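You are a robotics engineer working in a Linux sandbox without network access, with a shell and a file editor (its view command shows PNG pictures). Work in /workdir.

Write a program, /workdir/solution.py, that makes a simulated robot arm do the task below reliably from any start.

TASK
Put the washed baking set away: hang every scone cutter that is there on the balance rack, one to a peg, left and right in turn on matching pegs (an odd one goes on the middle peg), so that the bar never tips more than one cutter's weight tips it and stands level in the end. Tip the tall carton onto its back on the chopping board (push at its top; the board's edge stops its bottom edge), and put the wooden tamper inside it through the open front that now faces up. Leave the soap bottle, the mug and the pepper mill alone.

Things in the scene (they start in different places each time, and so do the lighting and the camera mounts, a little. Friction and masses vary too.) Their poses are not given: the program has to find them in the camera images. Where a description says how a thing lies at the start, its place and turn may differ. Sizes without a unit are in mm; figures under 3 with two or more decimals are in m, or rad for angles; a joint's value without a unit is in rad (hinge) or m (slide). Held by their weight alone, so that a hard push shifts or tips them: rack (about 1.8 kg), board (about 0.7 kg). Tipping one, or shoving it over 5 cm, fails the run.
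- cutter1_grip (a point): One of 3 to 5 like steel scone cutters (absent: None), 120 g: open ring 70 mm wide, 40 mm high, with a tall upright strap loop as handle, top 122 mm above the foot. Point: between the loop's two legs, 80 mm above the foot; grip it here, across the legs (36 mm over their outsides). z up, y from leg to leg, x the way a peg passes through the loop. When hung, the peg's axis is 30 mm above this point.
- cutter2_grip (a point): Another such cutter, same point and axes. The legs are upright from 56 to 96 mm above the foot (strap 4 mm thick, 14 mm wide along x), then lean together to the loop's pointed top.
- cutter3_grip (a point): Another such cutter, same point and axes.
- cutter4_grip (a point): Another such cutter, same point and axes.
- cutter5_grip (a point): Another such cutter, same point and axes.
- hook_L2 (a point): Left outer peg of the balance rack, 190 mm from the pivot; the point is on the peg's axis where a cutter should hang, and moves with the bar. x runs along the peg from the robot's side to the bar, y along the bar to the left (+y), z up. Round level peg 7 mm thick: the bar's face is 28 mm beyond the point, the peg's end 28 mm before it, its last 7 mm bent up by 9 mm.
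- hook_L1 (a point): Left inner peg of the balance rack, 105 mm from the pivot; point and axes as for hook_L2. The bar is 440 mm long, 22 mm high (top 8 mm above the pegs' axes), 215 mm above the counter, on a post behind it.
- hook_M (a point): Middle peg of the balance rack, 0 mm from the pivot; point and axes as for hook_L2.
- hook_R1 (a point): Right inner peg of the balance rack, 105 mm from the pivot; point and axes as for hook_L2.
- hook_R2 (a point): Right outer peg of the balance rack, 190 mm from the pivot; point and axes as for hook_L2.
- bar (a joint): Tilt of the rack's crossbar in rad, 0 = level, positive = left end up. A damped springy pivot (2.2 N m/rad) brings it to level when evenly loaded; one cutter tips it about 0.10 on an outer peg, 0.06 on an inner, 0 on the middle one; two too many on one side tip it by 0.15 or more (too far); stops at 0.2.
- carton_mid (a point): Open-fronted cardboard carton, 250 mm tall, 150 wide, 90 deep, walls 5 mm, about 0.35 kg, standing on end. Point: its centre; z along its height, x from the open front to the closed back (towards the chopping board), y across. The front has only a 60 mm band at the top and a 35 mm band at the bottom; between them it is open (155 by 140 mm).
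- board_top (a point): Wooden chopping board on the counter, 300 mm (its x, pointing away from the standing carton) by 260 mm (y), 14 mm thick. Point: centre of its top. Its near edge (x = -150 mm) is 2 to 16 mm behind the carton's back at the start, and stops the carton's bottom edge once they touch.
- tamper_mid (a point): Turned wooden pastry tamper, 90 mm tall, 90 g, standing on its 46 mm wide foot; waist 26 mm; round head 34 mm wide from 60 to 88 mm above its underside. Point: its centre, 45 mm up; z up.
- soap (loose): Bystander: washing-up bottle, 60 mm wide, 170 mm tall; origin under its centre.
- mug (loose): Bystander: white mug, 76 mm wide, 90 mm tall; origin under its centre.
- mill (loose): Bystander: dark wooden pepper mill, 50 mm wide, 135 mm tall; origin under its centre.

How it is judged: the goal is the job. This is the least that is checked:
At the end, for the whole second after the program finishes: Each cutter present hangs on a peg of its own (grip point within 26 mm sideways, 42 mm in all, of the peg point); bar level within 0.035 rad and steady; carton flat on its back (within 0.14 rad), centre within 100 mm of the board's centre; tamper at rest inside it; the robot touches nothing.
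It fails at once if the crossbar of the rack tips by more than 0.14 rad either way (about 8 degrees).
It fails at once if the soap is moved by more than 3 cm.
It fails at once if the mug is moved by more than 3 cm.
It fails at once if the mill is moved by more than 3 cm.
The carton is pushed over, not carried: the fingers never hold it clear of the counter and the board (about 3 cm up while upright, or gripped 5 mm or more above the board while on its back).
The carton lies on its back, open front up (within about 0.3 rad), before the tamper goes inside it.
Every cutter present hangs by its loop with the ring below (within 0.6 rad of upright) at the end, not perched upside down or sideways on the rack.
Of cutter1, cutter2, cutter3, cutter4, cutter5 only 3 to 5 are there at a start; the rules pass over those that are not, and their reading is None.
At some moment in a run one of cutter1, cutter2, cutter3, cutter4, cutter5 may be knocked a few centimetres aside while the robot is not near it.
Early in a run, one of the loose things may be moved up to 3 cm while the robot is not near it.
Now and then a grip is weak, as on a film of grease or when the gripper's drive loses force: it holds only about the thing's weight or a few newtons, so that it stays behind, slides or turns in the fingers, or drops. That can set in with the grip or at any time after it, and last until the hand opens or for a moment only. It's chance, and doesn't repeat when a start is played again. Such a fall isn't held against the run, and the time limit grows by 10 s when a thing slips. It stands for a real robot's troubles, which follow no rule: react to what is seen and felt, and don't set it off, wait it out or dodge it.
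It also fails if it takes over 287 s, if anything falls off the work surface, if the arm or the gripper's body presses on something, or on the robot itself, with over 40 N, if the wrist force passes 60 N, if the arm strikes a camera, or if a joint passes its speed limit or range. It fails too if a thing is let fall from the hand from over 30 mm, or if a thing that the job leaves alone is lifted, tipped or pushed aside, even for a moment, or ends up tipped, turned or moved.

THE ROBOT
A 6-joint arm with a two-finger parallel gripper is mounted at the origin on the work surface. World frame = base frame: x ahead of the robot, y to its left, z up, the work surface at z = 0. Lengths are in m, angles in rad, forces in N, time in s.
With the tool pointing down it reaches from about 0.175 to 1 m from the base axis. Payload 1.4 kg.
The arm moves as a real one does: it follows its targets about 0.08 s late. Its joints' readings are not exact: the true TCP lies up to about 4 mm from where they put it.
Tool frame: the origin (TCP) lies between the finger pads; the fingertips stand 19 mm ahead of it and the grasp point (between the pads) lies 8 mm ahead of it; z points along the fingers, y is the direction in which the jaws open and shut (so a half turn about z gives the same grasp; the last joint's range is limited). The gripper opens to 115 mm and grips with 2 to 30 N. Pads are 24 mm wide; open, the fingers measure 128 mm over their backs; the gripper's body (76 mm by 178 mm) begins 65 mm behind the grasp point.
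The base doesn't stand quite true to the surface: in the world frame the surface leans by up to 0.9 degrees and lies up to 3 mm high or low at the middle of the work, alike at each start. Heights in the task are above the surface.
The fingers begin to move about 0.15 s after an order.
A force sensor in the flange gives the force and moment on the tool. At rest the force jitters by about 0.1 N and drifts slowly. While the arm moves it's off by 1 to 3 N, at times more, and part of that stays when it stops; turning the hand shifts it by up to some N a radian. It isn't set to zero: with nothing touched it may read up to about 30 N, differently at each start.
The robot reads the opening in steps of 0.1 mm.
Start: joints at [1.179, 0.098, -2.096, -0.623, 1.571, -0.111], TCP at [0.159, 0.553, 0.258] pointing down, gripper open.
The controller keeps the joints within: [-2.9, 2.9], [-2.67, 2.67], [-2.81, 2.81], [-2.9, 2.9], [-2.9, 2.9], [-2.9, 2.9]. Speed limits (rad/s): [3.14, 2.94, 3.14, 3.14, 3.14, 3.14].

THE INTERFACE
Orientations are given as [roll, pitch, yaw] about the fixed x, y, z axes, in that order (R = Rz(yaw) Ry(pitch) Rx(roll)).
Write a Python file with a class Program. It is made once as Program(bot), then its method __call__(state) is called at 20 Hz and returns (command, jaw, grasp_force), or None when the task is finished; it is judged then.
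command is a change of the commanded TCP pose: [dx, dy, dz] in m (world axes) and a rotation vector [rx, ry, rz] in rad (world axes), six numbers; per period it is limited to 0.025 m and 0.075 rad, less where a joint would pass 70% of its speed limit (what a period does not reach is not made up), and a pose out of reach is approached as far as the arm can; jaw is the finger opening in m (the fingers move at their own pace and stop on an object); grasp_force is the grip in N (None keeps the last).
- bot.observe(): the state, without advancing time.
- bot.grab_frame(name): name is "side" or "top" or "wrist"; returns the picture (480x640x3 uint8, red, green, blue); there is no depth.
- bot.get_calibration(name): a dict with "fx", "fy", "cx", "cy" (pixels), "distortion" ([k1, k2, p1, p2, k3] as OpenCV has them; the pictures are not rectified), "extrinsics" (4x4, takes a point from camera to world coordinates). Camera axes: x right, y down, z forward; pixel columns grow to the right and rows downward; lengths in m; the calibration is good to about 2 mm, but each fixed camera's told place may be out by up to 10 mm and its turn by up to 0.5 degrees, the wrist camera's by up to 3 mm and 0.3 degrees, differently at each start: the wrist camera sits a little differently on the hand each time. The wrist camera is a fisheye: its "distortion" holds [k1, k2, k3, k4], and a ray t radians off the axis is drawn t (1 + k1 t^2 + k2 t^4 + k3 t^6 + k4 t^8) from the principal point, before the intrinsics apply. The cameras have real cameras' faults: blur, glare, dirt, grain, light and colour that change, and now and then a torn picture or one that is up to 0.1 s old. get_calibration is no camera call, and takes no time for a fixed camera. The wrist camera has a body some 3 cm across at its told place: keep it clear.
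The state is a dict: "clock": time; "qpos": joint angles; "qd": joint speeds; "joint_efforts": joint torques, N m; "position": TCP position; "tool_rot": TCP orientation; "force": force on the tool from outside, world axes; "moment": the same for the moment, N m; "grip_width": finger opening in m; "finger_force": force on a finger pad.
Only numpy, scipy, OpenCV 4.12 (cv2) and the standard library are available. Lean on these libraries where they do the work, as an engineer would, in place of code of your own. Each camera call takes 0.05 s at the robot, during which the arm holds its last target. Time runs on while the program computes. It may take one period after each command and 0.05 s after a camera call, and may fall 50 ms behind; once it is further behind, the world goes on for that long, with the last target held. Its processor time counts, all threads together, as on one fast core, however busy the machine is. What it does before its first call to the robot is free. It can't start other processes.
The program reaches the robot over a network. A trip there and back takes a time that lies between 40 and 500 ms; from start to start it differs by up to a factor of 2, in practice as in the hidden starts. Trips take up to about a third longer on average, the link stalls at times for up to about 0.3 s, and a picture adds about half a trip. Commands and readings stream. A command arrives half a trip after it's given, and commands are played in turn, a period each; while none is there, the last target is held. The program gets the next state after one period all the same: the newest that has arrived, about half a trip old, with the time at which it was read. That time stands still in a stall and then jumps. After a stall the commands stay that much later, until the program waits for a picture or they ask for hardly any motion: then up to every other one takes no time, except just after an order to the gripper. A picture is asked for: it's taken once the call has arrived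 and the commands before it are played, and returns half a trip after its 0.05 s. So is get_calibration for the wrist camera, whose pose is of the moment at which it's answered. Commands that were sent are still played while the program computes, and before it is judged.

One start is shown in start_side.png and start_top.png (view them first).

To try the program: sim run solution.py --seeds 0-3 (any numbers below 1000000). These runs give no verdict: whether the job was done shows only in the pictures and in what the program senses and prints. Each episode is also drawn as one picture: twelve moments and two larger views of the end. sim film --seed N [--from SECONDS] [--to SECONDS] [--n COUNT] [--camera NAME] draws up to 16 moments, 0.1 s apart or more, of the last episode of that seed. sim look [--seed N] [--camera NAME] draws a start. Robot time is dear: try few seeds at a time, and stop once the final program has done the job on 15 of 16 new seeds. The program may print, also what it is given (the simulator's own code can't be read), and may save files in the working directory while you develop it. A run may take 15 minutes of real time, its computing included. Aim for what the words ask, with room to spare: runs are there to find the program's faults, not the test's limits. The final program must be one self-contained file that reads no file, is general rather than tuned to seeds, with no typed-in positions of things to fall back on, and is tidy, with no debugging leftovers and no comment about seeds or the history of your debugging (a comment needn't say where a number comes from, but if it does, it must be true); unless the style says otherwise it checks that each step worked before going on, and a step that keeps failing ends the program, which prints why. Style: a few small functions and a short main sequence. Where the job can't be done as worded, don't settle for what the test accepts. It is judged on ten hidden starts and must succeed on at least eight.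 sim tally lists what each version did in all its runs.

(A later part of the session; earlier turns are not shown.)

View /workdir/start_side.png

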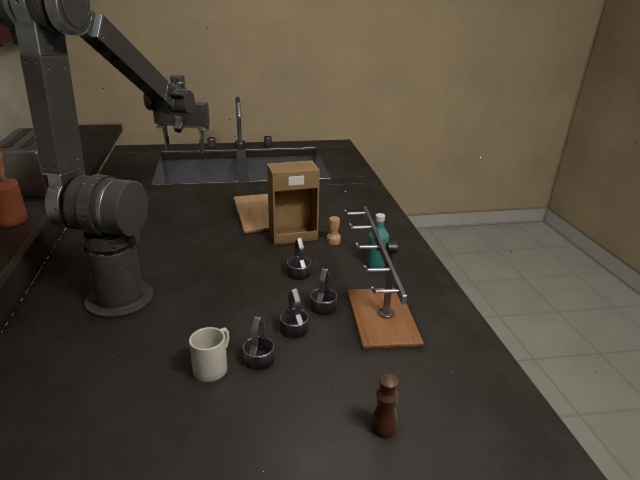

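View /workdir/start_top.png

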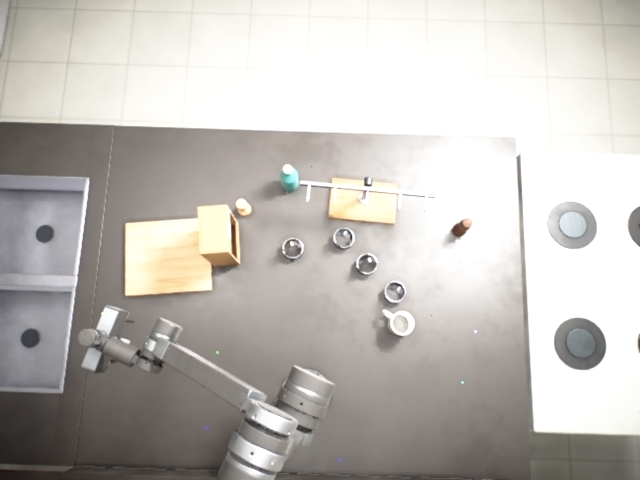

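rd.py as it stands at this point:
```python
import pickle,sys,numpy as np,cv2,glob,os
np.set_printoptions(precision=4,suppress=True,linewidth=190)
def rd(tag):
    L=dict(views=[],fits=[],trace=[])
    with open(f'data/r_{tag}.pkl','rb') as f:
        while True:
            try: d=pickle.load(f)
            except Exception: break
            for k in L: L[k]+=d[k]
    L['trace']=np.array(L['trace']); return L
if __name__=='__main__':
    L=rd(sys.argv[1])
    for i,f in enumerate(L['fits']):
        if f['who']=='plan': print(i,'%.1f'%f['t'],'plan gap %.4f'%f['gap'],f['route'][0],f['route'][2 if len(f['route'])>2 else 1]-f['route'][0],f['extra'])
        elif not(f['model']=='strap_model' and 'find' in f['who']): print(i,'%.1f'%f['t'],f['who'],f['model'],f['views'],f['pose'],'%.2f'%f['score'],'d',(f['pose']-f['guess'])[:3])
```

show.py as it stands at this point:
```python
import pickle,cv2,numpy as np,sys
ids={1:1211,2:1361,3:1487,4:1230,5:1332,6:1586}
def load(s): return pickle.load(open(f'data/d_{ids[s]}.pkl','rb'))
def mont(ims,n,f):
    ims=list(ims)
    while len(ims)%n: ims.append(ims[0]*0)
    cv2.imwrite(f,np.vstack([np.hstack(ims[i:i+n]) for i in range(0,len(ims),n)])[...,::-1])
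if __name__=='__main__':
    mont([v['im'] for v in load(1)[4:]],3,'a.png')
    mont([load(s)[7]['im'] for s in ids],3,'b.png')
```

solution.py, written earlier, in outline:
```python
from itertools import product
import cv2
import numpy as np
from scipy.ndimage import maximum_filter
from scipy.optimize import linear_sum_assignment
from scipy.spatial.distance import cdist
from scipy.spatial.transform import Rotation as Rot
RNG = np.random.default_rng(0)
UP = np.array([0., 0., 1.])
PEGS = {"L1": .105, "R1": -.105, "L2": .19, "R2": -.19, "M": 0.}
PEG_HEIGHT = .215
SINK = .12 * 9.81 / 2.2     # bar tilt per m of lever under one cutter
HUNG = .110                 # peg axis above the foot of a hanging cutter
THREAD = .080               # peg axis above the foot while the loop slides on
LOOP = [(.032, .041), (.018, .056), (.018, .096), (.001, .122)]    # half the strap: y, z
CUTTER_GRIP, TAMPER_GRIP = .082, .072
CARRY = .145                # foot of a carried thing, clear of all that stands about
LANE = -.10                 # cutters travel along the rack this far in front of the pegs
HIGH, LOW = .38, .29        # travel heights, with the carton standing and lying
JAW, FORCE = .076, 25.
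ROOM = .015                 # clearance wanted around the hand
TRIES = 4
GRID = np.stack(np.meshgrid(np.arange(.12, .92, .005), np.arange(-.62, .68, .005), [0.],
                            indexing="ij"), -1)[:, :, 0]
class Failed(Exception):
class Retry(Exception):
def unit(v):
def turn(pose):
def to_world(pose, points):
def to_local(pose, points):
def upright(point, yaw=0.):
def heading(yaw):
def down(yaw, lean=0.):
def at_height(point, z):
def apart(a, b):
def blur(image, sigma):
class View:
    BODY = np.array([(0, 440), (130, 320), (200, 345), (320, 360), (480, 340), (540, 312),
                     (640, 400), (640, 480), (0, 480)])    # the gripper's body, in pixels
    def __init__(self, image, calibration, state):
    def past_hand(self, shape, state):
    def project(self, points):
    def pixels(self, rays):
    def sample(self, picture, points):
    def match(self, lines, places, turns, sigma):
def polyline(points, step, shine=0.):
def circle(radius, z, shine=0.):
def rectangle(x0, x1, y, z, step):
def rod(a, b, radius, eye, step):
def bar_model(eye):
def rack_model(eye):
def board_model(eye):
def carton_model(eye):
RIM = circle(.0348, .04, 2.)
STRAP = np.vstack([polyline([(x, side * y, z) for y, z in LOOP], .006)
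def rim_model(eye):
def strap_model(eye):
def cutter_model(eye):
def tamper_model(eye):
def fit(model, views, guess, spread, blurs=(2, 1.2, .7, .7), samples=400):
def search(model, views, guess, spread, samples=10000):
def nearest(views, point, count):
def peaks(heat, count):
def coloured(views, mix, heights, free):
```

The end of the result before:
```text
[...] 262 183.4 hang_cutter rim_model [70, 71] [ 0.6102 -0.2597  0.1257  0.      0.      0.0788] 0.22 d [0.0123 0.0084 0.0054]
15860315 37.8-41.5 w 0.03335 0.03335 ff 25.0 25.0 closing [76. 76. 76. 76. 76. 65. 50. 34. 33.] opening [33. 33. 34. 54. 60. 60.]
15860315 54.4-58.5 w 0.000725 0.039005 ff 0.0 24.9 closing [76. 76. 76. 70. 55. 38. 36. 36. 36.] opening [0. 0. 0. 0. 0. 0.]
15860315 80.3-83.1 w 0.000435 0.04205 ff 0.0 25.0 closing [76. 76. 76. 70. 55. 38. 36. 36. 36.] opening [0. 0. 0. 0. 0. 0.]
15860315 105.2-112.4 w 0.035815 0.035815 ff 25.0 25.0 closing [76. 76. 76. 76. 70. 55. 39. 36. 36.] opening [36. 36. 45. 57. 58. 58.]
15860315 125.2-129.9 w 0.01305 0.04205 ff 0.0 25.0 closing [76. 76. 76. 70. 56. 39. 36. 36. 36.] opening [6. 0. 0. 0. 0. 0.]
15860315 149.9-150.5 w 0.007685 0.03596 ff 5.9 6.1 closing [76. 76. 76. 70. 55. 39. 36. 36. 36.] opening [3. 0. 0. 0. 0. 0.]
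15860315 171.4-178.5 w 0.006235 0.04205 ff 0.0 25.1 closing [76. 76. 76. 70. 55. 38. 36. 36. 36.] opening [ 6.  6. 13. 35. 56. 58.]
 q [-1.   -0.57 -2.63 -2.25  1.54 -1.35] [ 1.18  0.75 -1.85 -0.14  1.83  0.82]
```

```bash
cd /workdir; python3 -c "
from rd import *
from show import mont
L=rd(15860315);print(len(L['views']))
mont([cv2.resize(L['views'][i]['im'][40:300,130:560],None,fx=2.2,fy=2.2,interpolation=cv2.INTER_CUBIC) for i in (58,59,60,61,62,71)],2,'a.png')"
```

View /workdir/a.png

```text
72
```

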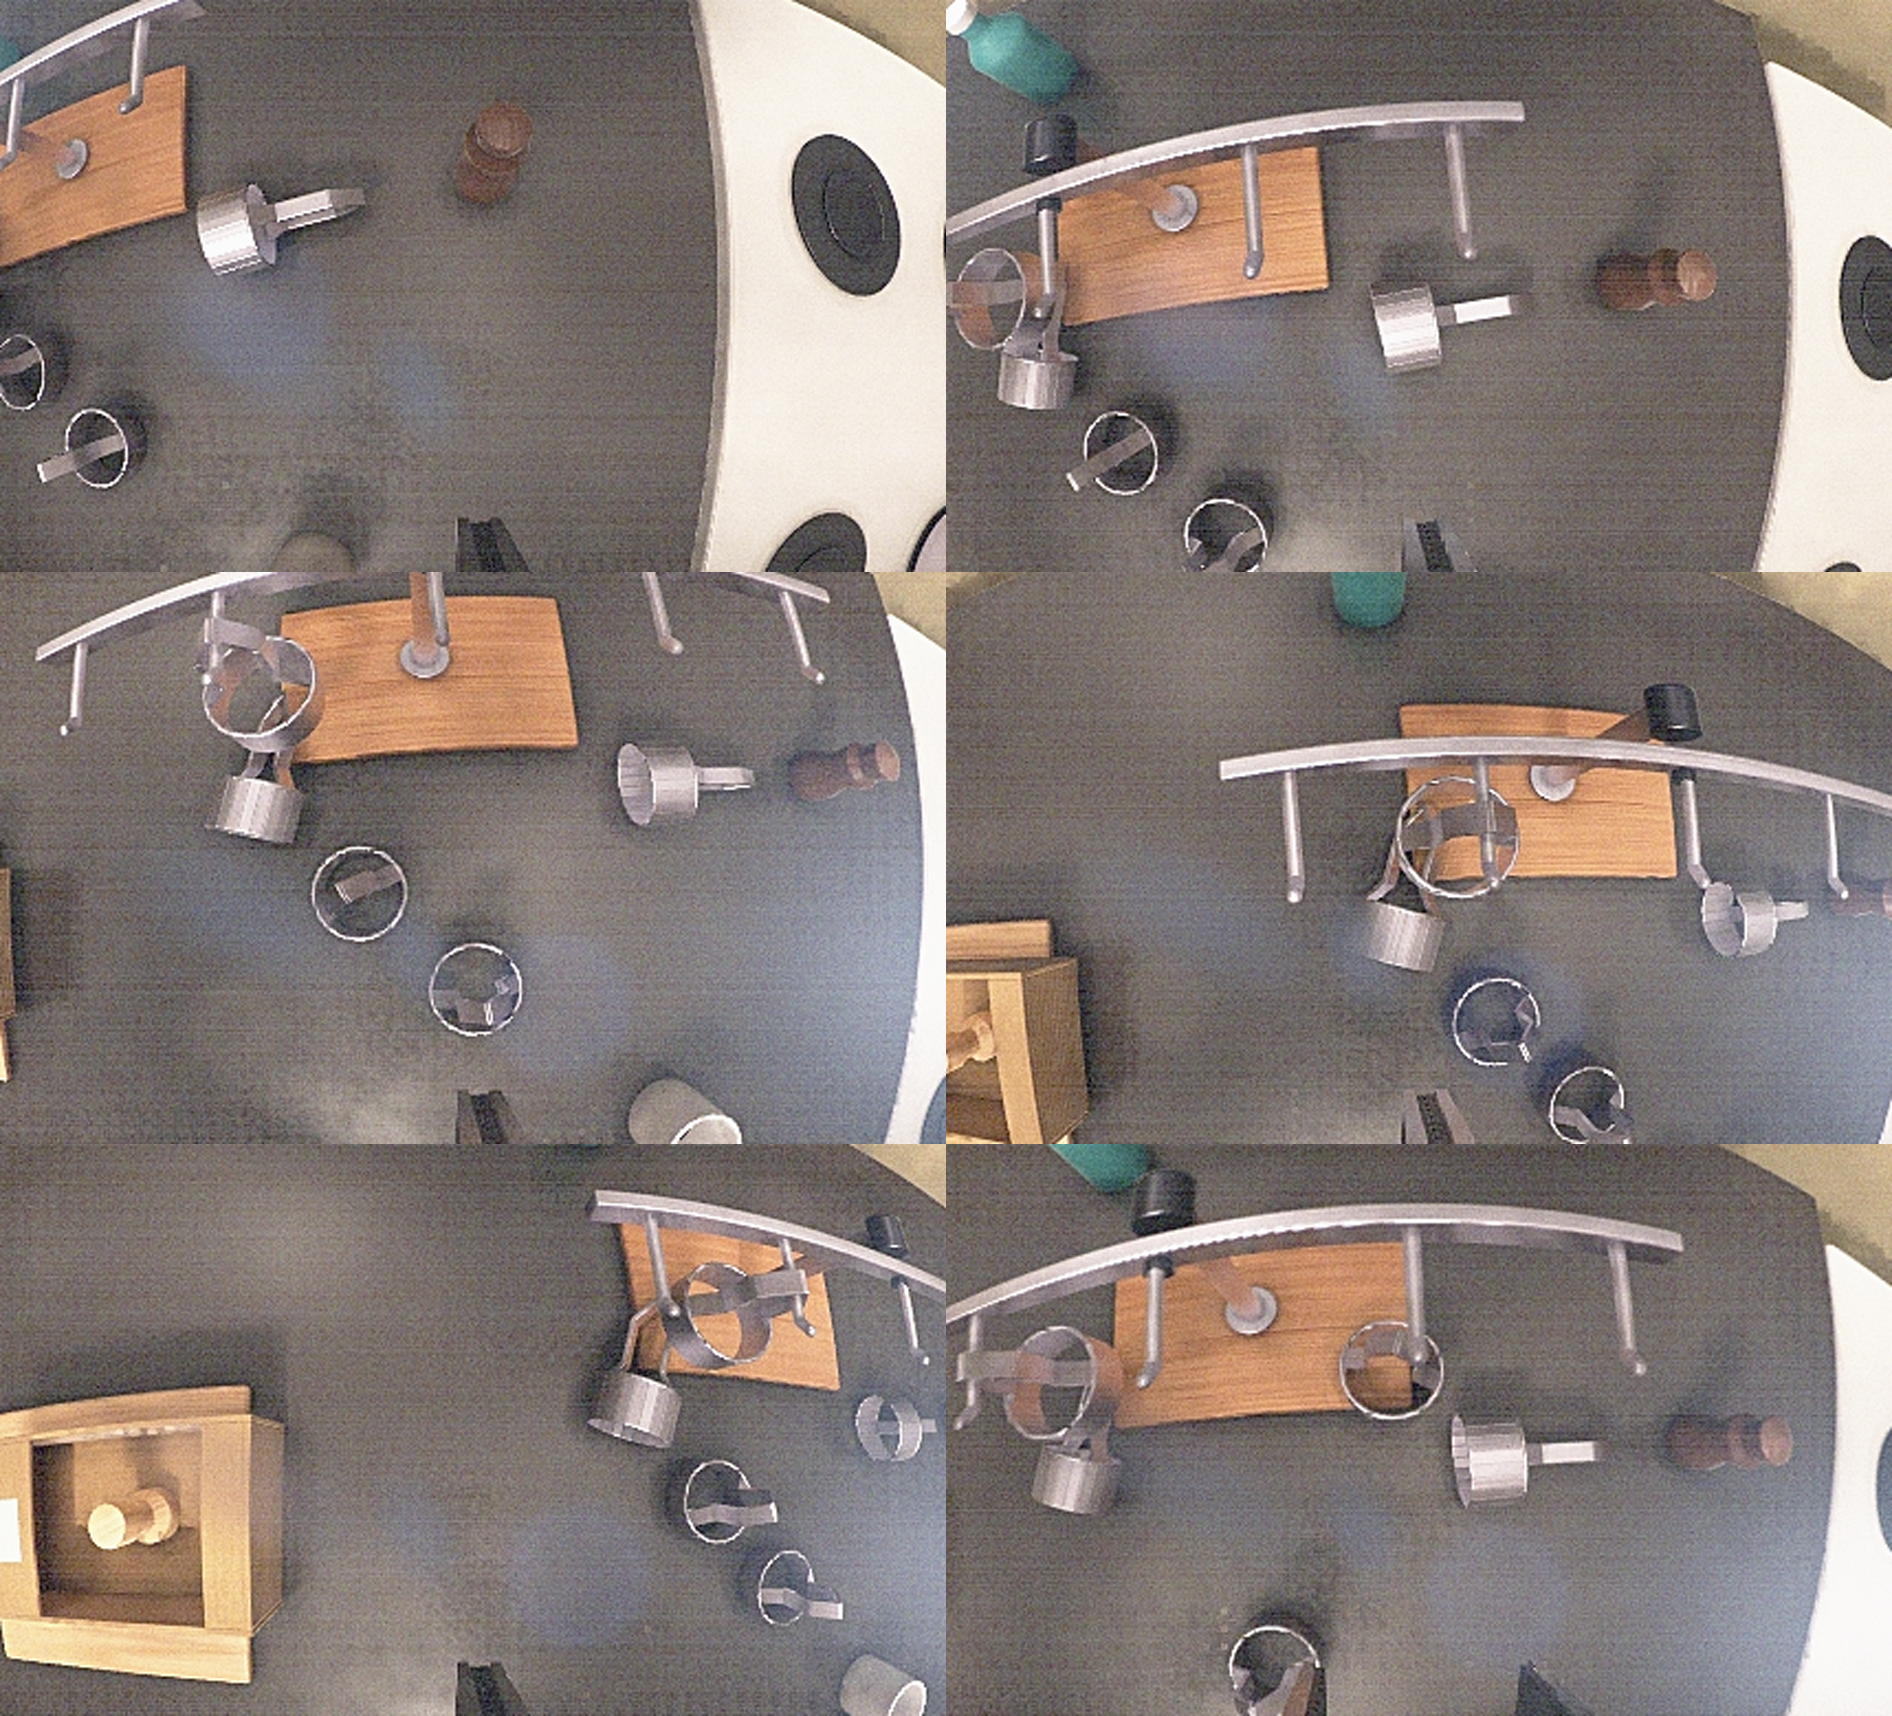

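```bash
cd /workdir; cat > t9.py <<'EOF'
from solution import *
from rd import *
from show import mont
import time
def overlay(v,im,items,k=2):
    im=cv2.resize(im,None,fx=k,fy=k,interpolation=cv2.INTER_CUBIC)
    for m,p in items:
        L=m(to_local(p,v.eye))
        for c in (v.project(to_world(p,(L[:,:3]+L[:,3:6])/2))+.5)*k-.5: cv2.circle(im,tuple(int(round(q)) for q in c),1,(0,255,0),-1)
    return im
def ring_model(eye):
    rims=np.vstack([circle(.035,0),circle(.035,.04)])
    near=(rims[:,:2]@eye[:2]>0)|((rims[:,2]>.02)==(eye[2]>.02))
    return np.vstack([rims[near],rod((0,0,0),(0,0,.04),.035,eye,.006)])
def fallen_model(eye): return np.vstack([ring_model(eye),STRAP[::2]])
if __name__=='__main__':
  L=rd(15860315);out=[]
  for idx in (range(58,64),range(20,26)):
    W=[View(d['im'],d['cal'],d['st']) for d in [L['views'][i] for i in idx]]
    t=time.process_time()
    H=coloured(W,(-.3,.3,1),(.035,.06),outside(upright((.42,.42,0),1.5),.2,.15))
    it=[]
    for p in peaks(H,12):
        Wn=nearest(W,p,3)
        q,s=fit(ring_model,Wn,np.r_[p[:2],.037,np.pi/2,0,0],[.035,.035,0,0,0,np.pi],(3,2,1.2),2500)
        r=[]
        for flip in (0,1):
            g=q.copy()
            if flip: g[:3]=to_world(q,(0,0,.04));g[5]+=np.pi
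            g,_=fit(strap_model,Wn,g,[0,0,0,0,np.pi/2,0],(1.2,),40)
            r.append(fit(fallen_model,Wn,g,[.003,.003,.004,.05,.1,.05],(1.2,.7),100))
        b=max(r,key=lambda a:a[1])
        print(p[:2],'%.2f'%H[tuple(np.argwhere((GRID==p).all(-1))[0])],q,'%.2f'%s,b[0],'%.2f %.2f'%(r[0][1],r[1][1]));it.append((b[1],b[0]))
    print(time.process_time()-t)
    it=[(fallen_model,p) for s,p in sorted(it,key=lambda a:-a[0])[:3]]
    out+=[overlay(W[k],L['views'][idx[k]]['im'],it)[:600,200:1100] for k in (1,2)]
  mont(out,2,'a.png')
  W=[View(d['im'],d['cal'],d['st']) for d in L['views'][70:72]]
  for p in peaks(ringed(W,circle(.0348,.05,2.)),4): print(p,fit(rim_model,W,upright(p+.008*UP),[.01,.01,.008,.3,.3,0],(2,1.2,.7,.7),1500))
EOF
OMP_NUM_THREADS=1 python3 t9.py
```

View /workdir/a.png

```text
[ 0.52 -0.03] 0.81 [ 0.5347 -0.0127  0.037   1.5708  0.     -0.2737] 0.19 [ 0.534  -0.0176  0.0337  1.5876 -1.5649 -0.3717] 0.14 0.13
[ 0.21 -0.41] 0.65 [ 0.224  -0.4061  0.037   1.5708  0.     -0.2649] 0.09 [ 0.2085 -0.4514  0.0288  1.5149  0.9953  2.7999] 0.08 0.09
[ 0.55  -0.345] 0.64 [ 0.5437 -0.3231  0.037   1.5708  0.      0.1949] 0.30 [ 0.5438 -0.3233  0.0389  1.5548  0.0047  0.1922] 0.37 0.26
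[ 0.555 -0.385] 0.63 [ 0.5562 -0.3458  0.037   1.5708  0.     -1.3801] 0.14 [ 0.5563 -0.3468  0.0401  1.6114  1.1433 -1.3263] 0.11 0.10
[ 0.675 -0.225] 0.58 [ 0.68   -0.2093  0.037   1.5708  0.     -1.3085] 0.09 [ 0.6779 -0.2074  0.0431  1.4322  0.6198 -1.2825] 0.06 0.03
[ 0.64  -0.155] 0.57 [ 0.6076 -0.1595  0.037   1.5708  0.     -1.4997] 0.19 [ 0.568  -0.1617  0.0304  1.4908 -1.3629  1.7125] 0.13 0.14
[ 0.82 -0.01] 0.56 [0.813  0.0213 0.037  1.5708 0.     0.1156] 0.11 [0.816  0.021  0.0339 1.5478 1.1084 0.0929] 0.08 0.08
[0.43 0.63] 0.56 [ 0.4701  0.6542  0.037   1.5708  0.     -2.1924] 0.05 [ 0.4693  0.6531  0.0442  1.5487 -0.8223 -2.1471] 0.05 0.05
[ 0.37 -0.17] 0.54 [ 0.3953 -0.1953  0.037   1.5708  0.     -1.4528] 0.16 [ 0.3556 -0.2023  0.041   1.6668 -1.7551  1.7659] 0.12 0.14
[0.26 0.3 ] 0.53 [ 0.3096  0.3259  0.037   1.5708  0.     -1.3473] 0.07 [0.2719 0.3197 0.0299 1.6115 1.1351 1.7979] 0.07 0.09
[ 0.655 -0.04 ] 0.52 [ 0.6691 -0.0856  0.037   1.5708  0.      1.6208] 0.08 [ 0.706  -0.0811  0.0474  1.6032 -1.5811  4.7826] 0.05 0.08
[0.355 0.66 ] 0.51 [0.3772 0.6941 0.037  1.5708 0.     0.1405] 0.05 [0.3817 0.6546 0.0383 1.673  0.9017 3.2642] 0.05 0.05
0.7794017209999999
[ 0.52 -0.03] 0.80 [ 0.5342 -0.0135  0.037   1.5708  0.     -0.2498] 0.16 [ 0.5342 -0.0184  0.0295  1.514  -1.0865 -0.2983] 0.13 0.12
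[ 0.21 -0.41] 0.64 [ 0.2219 -0.409   0.037   1.5708  0.     -0.2099] 0.09 [ 0.2086 -0.4547  0.0268  1.5583  0.9128  2.8625] 0.08 0.09
[ 0.485 -0.19 ] 0.61 [ 0.4698 -0.2051  0.037   1.5708  0.      0.5508] 0.16 [ 0.4909 -0.2383  0.0362  1.589  -1.4409  3.6746] 0.14 0.17
[ 0.825 -0.005] 0.59 [0.813  0.0207 0.037  1.5708 0.     0.0995] 0.11 [0.8166 0.0186 0.031  1.5289 1.0269 0.1608] 0.10 0.09
[ 0.46  -0.135] 0.58 [ 0.48   -0.0942  0.037   1.5708  0.     -1.2056] 0.13 [ 0.4759 -0.0964  0.0402  1.6038 -1.2106 -1.2482] 0.12 0.11
[0.41 0.63] 0.56 [ 0.4527  0.6647  0.037   1.5708  0.     -2.1303] 0.06 [ 0.4521  0.6641  0.0388  1.5172 -0.4762 -2.1125] 0.06 0.06
[ 0.64 -0.16] 0.56 [ 0.6103 -0.1882  0.037   1.5708  0.     -1.4957] 0.19 [ 0.6096 -0.1795  0.0382  1.5761 -1.3947 -1.5105] 0.14 0.12
[0.26 0.3 ] 0.55 [ 0.2548  0.344   0.037   1.5708  0.     -0.0004] 0.09 [0.2573 0.3058 0.0388 1.6285 1.1733 3.2359] 0.09 0.09
[ 0.37 -0.17] 0.54 [ 0.395  -0.194   0.037   1.5708  0.     -1.4236] 0.16 [ 0.3566 -0.2011  0.04    1.6063 -1.4614  1.7743] 0.13 0.14
[ 0.68  -0.225] 0.54 [ 0.6792 -0.209   0.037   1.5708  0.     -1.326 ] 0.09 [ 0.6784 -0.2099  0.0453  1.4878  0.9443 -1.2806] 0.08 0.05
[ 0.68 -0.17] 0.54 [ 0.6639 -0.1993  0.037   1.5708  0.     -1.6884] 0.06 [ 0.6212 -0.1926  0.0437  1.6274  1.4242  1.4031] 0.02 0.02
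[ 0.675 -0.065] 0.52 [ 0.6699 -0.0742  0.037   1.5708  0.     -1.4213] 0.08 [ 0.668  -0.0754  0.041   1.5866  1.3411 -1.438 ] 0.09 0.04
0.7278007500000001
[0.375 0.59  0.   ] (array([ 0.3855,  0.5852, -0.0024, -0.4168, -0.0663,  0.    ]), np.float32(1.4379246))
[0.46  0.585 0.   ] (array([ 0.4469,  0.5787,  0.0201, -0.4062, -0.0299,  0.    ]), np.float32(1.3748684))
[ 0.605 -0.27   0.   ] (array([ 0.6094, -0.2659,  0.0189,  0.0391, -0.1907,  0.    ]), np.float32(1.1491187))
[0.45 0.37 0.  ] (array([ 0.4326,  0.3575,  0.0043, -0.3187,  0.1328,  0.    ]), np.float32(1.0103507))
```

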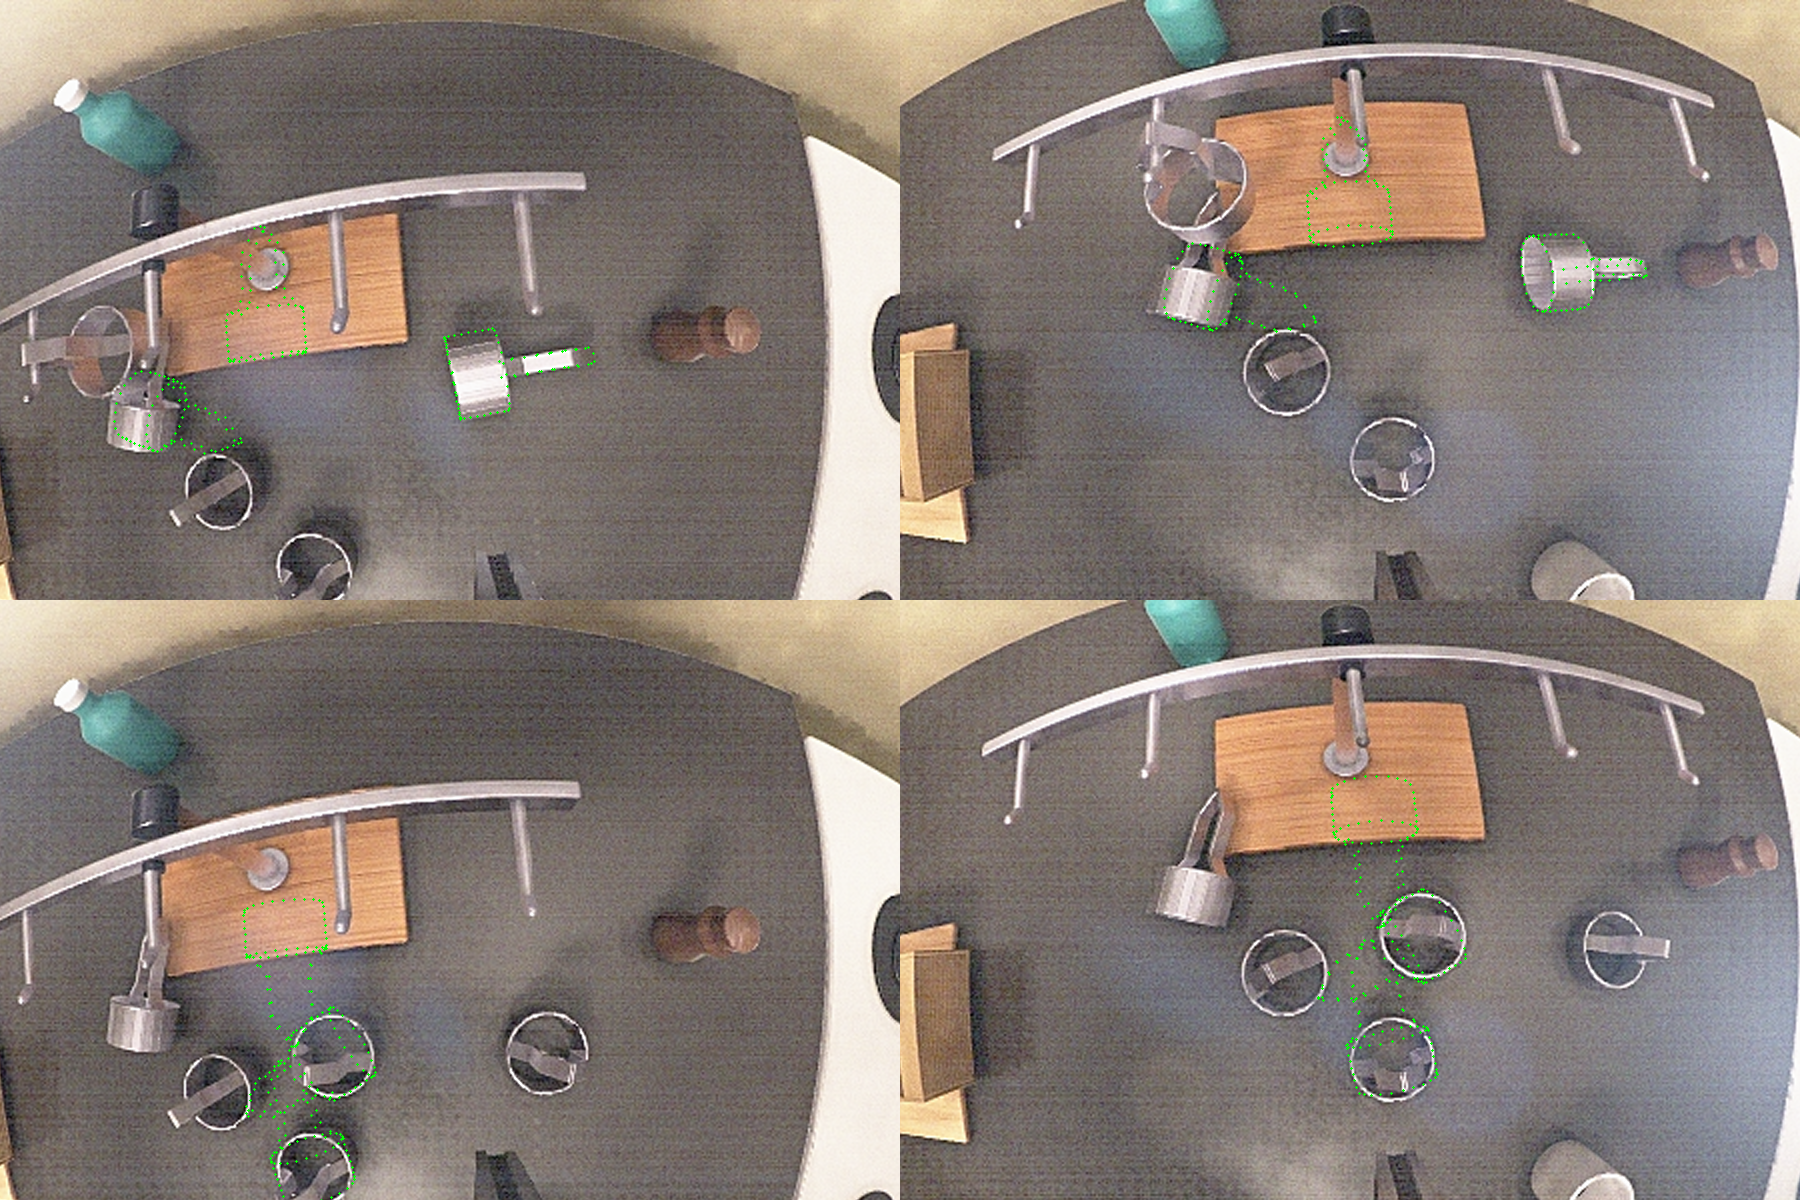

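```bash
cd /workdir; cat > t10.py <<'EOF'
from t9 import *
def lying(model, centre):
    def lying_model(eye):
        lines = model(np.roll(eye, -1) + centre * UP)
        return lines[:, [2, 0, 1, 5, 3, 4, 6]] - (centre, 0, 0, centre, 0, 0, 0)
    return lying_model
RING=lying(ring_model,.02);FALL=lying(fallen_model,.02)
L=rd(15860315);out=[]
for idx in (range(58,64),range(20,26),range(49,55)):
    W=[View(d['im'],d['cal'],d['st']) for d in [L['views'][i] for i in idx]]
    t=time.process_time()
    H=coloured(W,(-.3,.3,1),(.035,.06),outside(upright((.42,.42,0),1.5),.2,.15))
    it=[]
    for p in peaks(H,6):
        Wn=nearest(W,p,3)
        r=[]
        for yaw in np.arange(8)*np.pi/4:
            q,s=fit(RING,Wn,np.r_[p[:2],.038,0,.15,yaw],[.025,.025,0,0,.18,.45],(2,1.2),500)
            r.append(fit(FALL,Wn,q,[.003,.003,.003,np.pi/2,.05,.05],(1.2,.7),200))
        b=max(r,key=lambda a:a[1])
        print(p[:2],b[0],np.array([a[1] for a in r]).round(2));it.append((b[1],b[0]))
    print(time.process_time()-t)
    it=[(FALL,p) for s,p in sorted(it,key=lambda a:-a[0])[:2]]
    out+=[overlay(W[k],L['views'][idx[k]]['im'],it)[:600,200:1100] for k in (1,2)]
mont(out,2,'a.png')
EOF
OMP_NUM_THREADS=1 python3 t10.py
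```

View /workdir/a.png

```text
[ 0.52 -0.03] [ 0.5192 -0.0259  0.0386  0.9078 -0.0017  6.0225] [0.29 0.12 0.12 0.2  0.2  0.14 0.13 0.3 ]
[ 0.21 -0.41] [ 0.2139 -0.3699  0.0336 -0.209   0.4335  1.7315] [0.08 0.08 0.12 0.1  0.08 0.08 0.1  0.1 ]
[ 0.55  -0.345] [ 0.5471 -0.3432  0.0411  0.0151  0.0042  4.9099] [0.12 0.1  0.25 0.25 0.12 0.1  0.36 0.37]
[ 0.555 -0.385] [ 0.5725 -0.3992  0.0353 -0.2877 -0.1092  0.1864] [0.12 0.12 0.11 0.1  0.12 0.1  0.09 0.09]
[ 0.675 -0.225] [ 0.6376 -0.2082  0.0386 -0.3948 -0.1231  1.815 ] [0.08 0.04 0.11 0.11 0.09 0.09 0.1  0.11]
[ 0.64  -0.155] [ 0.6697 -0.1514  0.0378 -0.1568  0.2137  1.55  ] [0.1  0.09 0.15 0.09 0.1  0.1  0.11 0.09]
1.0504043650000001
[ 0.52 -0.03] [ 0.5187 -0.0258  0.0357  0.8006  0.003   6.0299] [0.34 0.11 0.1  0.2  0.2  0.12 0.14 0.35]
[ 0.21 -0.41] [ 0.2148 -0.3701  0.0355  0.1815  0.4201  1.9127] [0.08 0.07 0.08 0.1  0.09 0.09 0.09 0.1 ]
[ 0.485 -0.19 ] [ 0.4801 -0.2191  0.0348  0.0208  0.5236  4.4259] [0.16 0.15 0.13 0.14 0.17 0.17 0.18 0.13]
[ 0.825 -0.005] [ 0.8149  0.0003  0.0379 -0.7167  0.436   0.9086] [0.09 0.1  0.08 0.1  0.07 0.05 0.08 0.09]
[ 0.46  -0.135] [ 0.4488 -0.1086  0.0347  0.7214  0.3882  3.4795] [0.11 0.16 0.16 0.14 0.15 0.17 0.15 0.11]
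[0.41 0.63] [ 0.4208  0.6017  0.0354 -1.6853  0.5688  4.645 ] [0.05 0.06 0.06 0.05 0.09 0.07 0.11 0.05]
0.9614745499999999
[ 0.515 -0.03 ] [ 0.5185 -0.0259  0.0377  0.8338 -0.0065  6.0375] [0.29 0.11 0.11 0.2  0.2  0.13 0.13 0.3 ]
[ 0.55  -0.345] [ 0.5477 -0.3429  0.0385 -0.0388 -0.0065  4.8912] [0.11 0.1  0.25 0.24 0.12 0.1  0.36 0.36]
[ 0.21 -0.41] [ 0.2235 -0.4223  0.0406  0.1614  0.5305  4.7706] [0.07 0.08 0.1  0.09 0.1  0.09 0.1  0.1 ]
[ 0.675 -0.225] [ 0.6352 -0.2105  0.0392 -0.3635 -0.1331  1.807 ] [0.07 0.04 0.13 0.1  0.09 0.08 0.07 0.11]
[ 0.64  -0.155] [ 0.6682 -0.1498  0.0416 -0.1375  0.2138  1.5448] [0.09 0.11 0.14 0.1  0.09 0.1  0.12 0.08]
[ 0.81  -0.015] [ 0.8178 -0.0148  0.038  -0.6615 -0.0306  4.2272] [0.07 0.07 0.08 0.09 0.05 0.1  0.08 0.09]
0.9413587380000004
```

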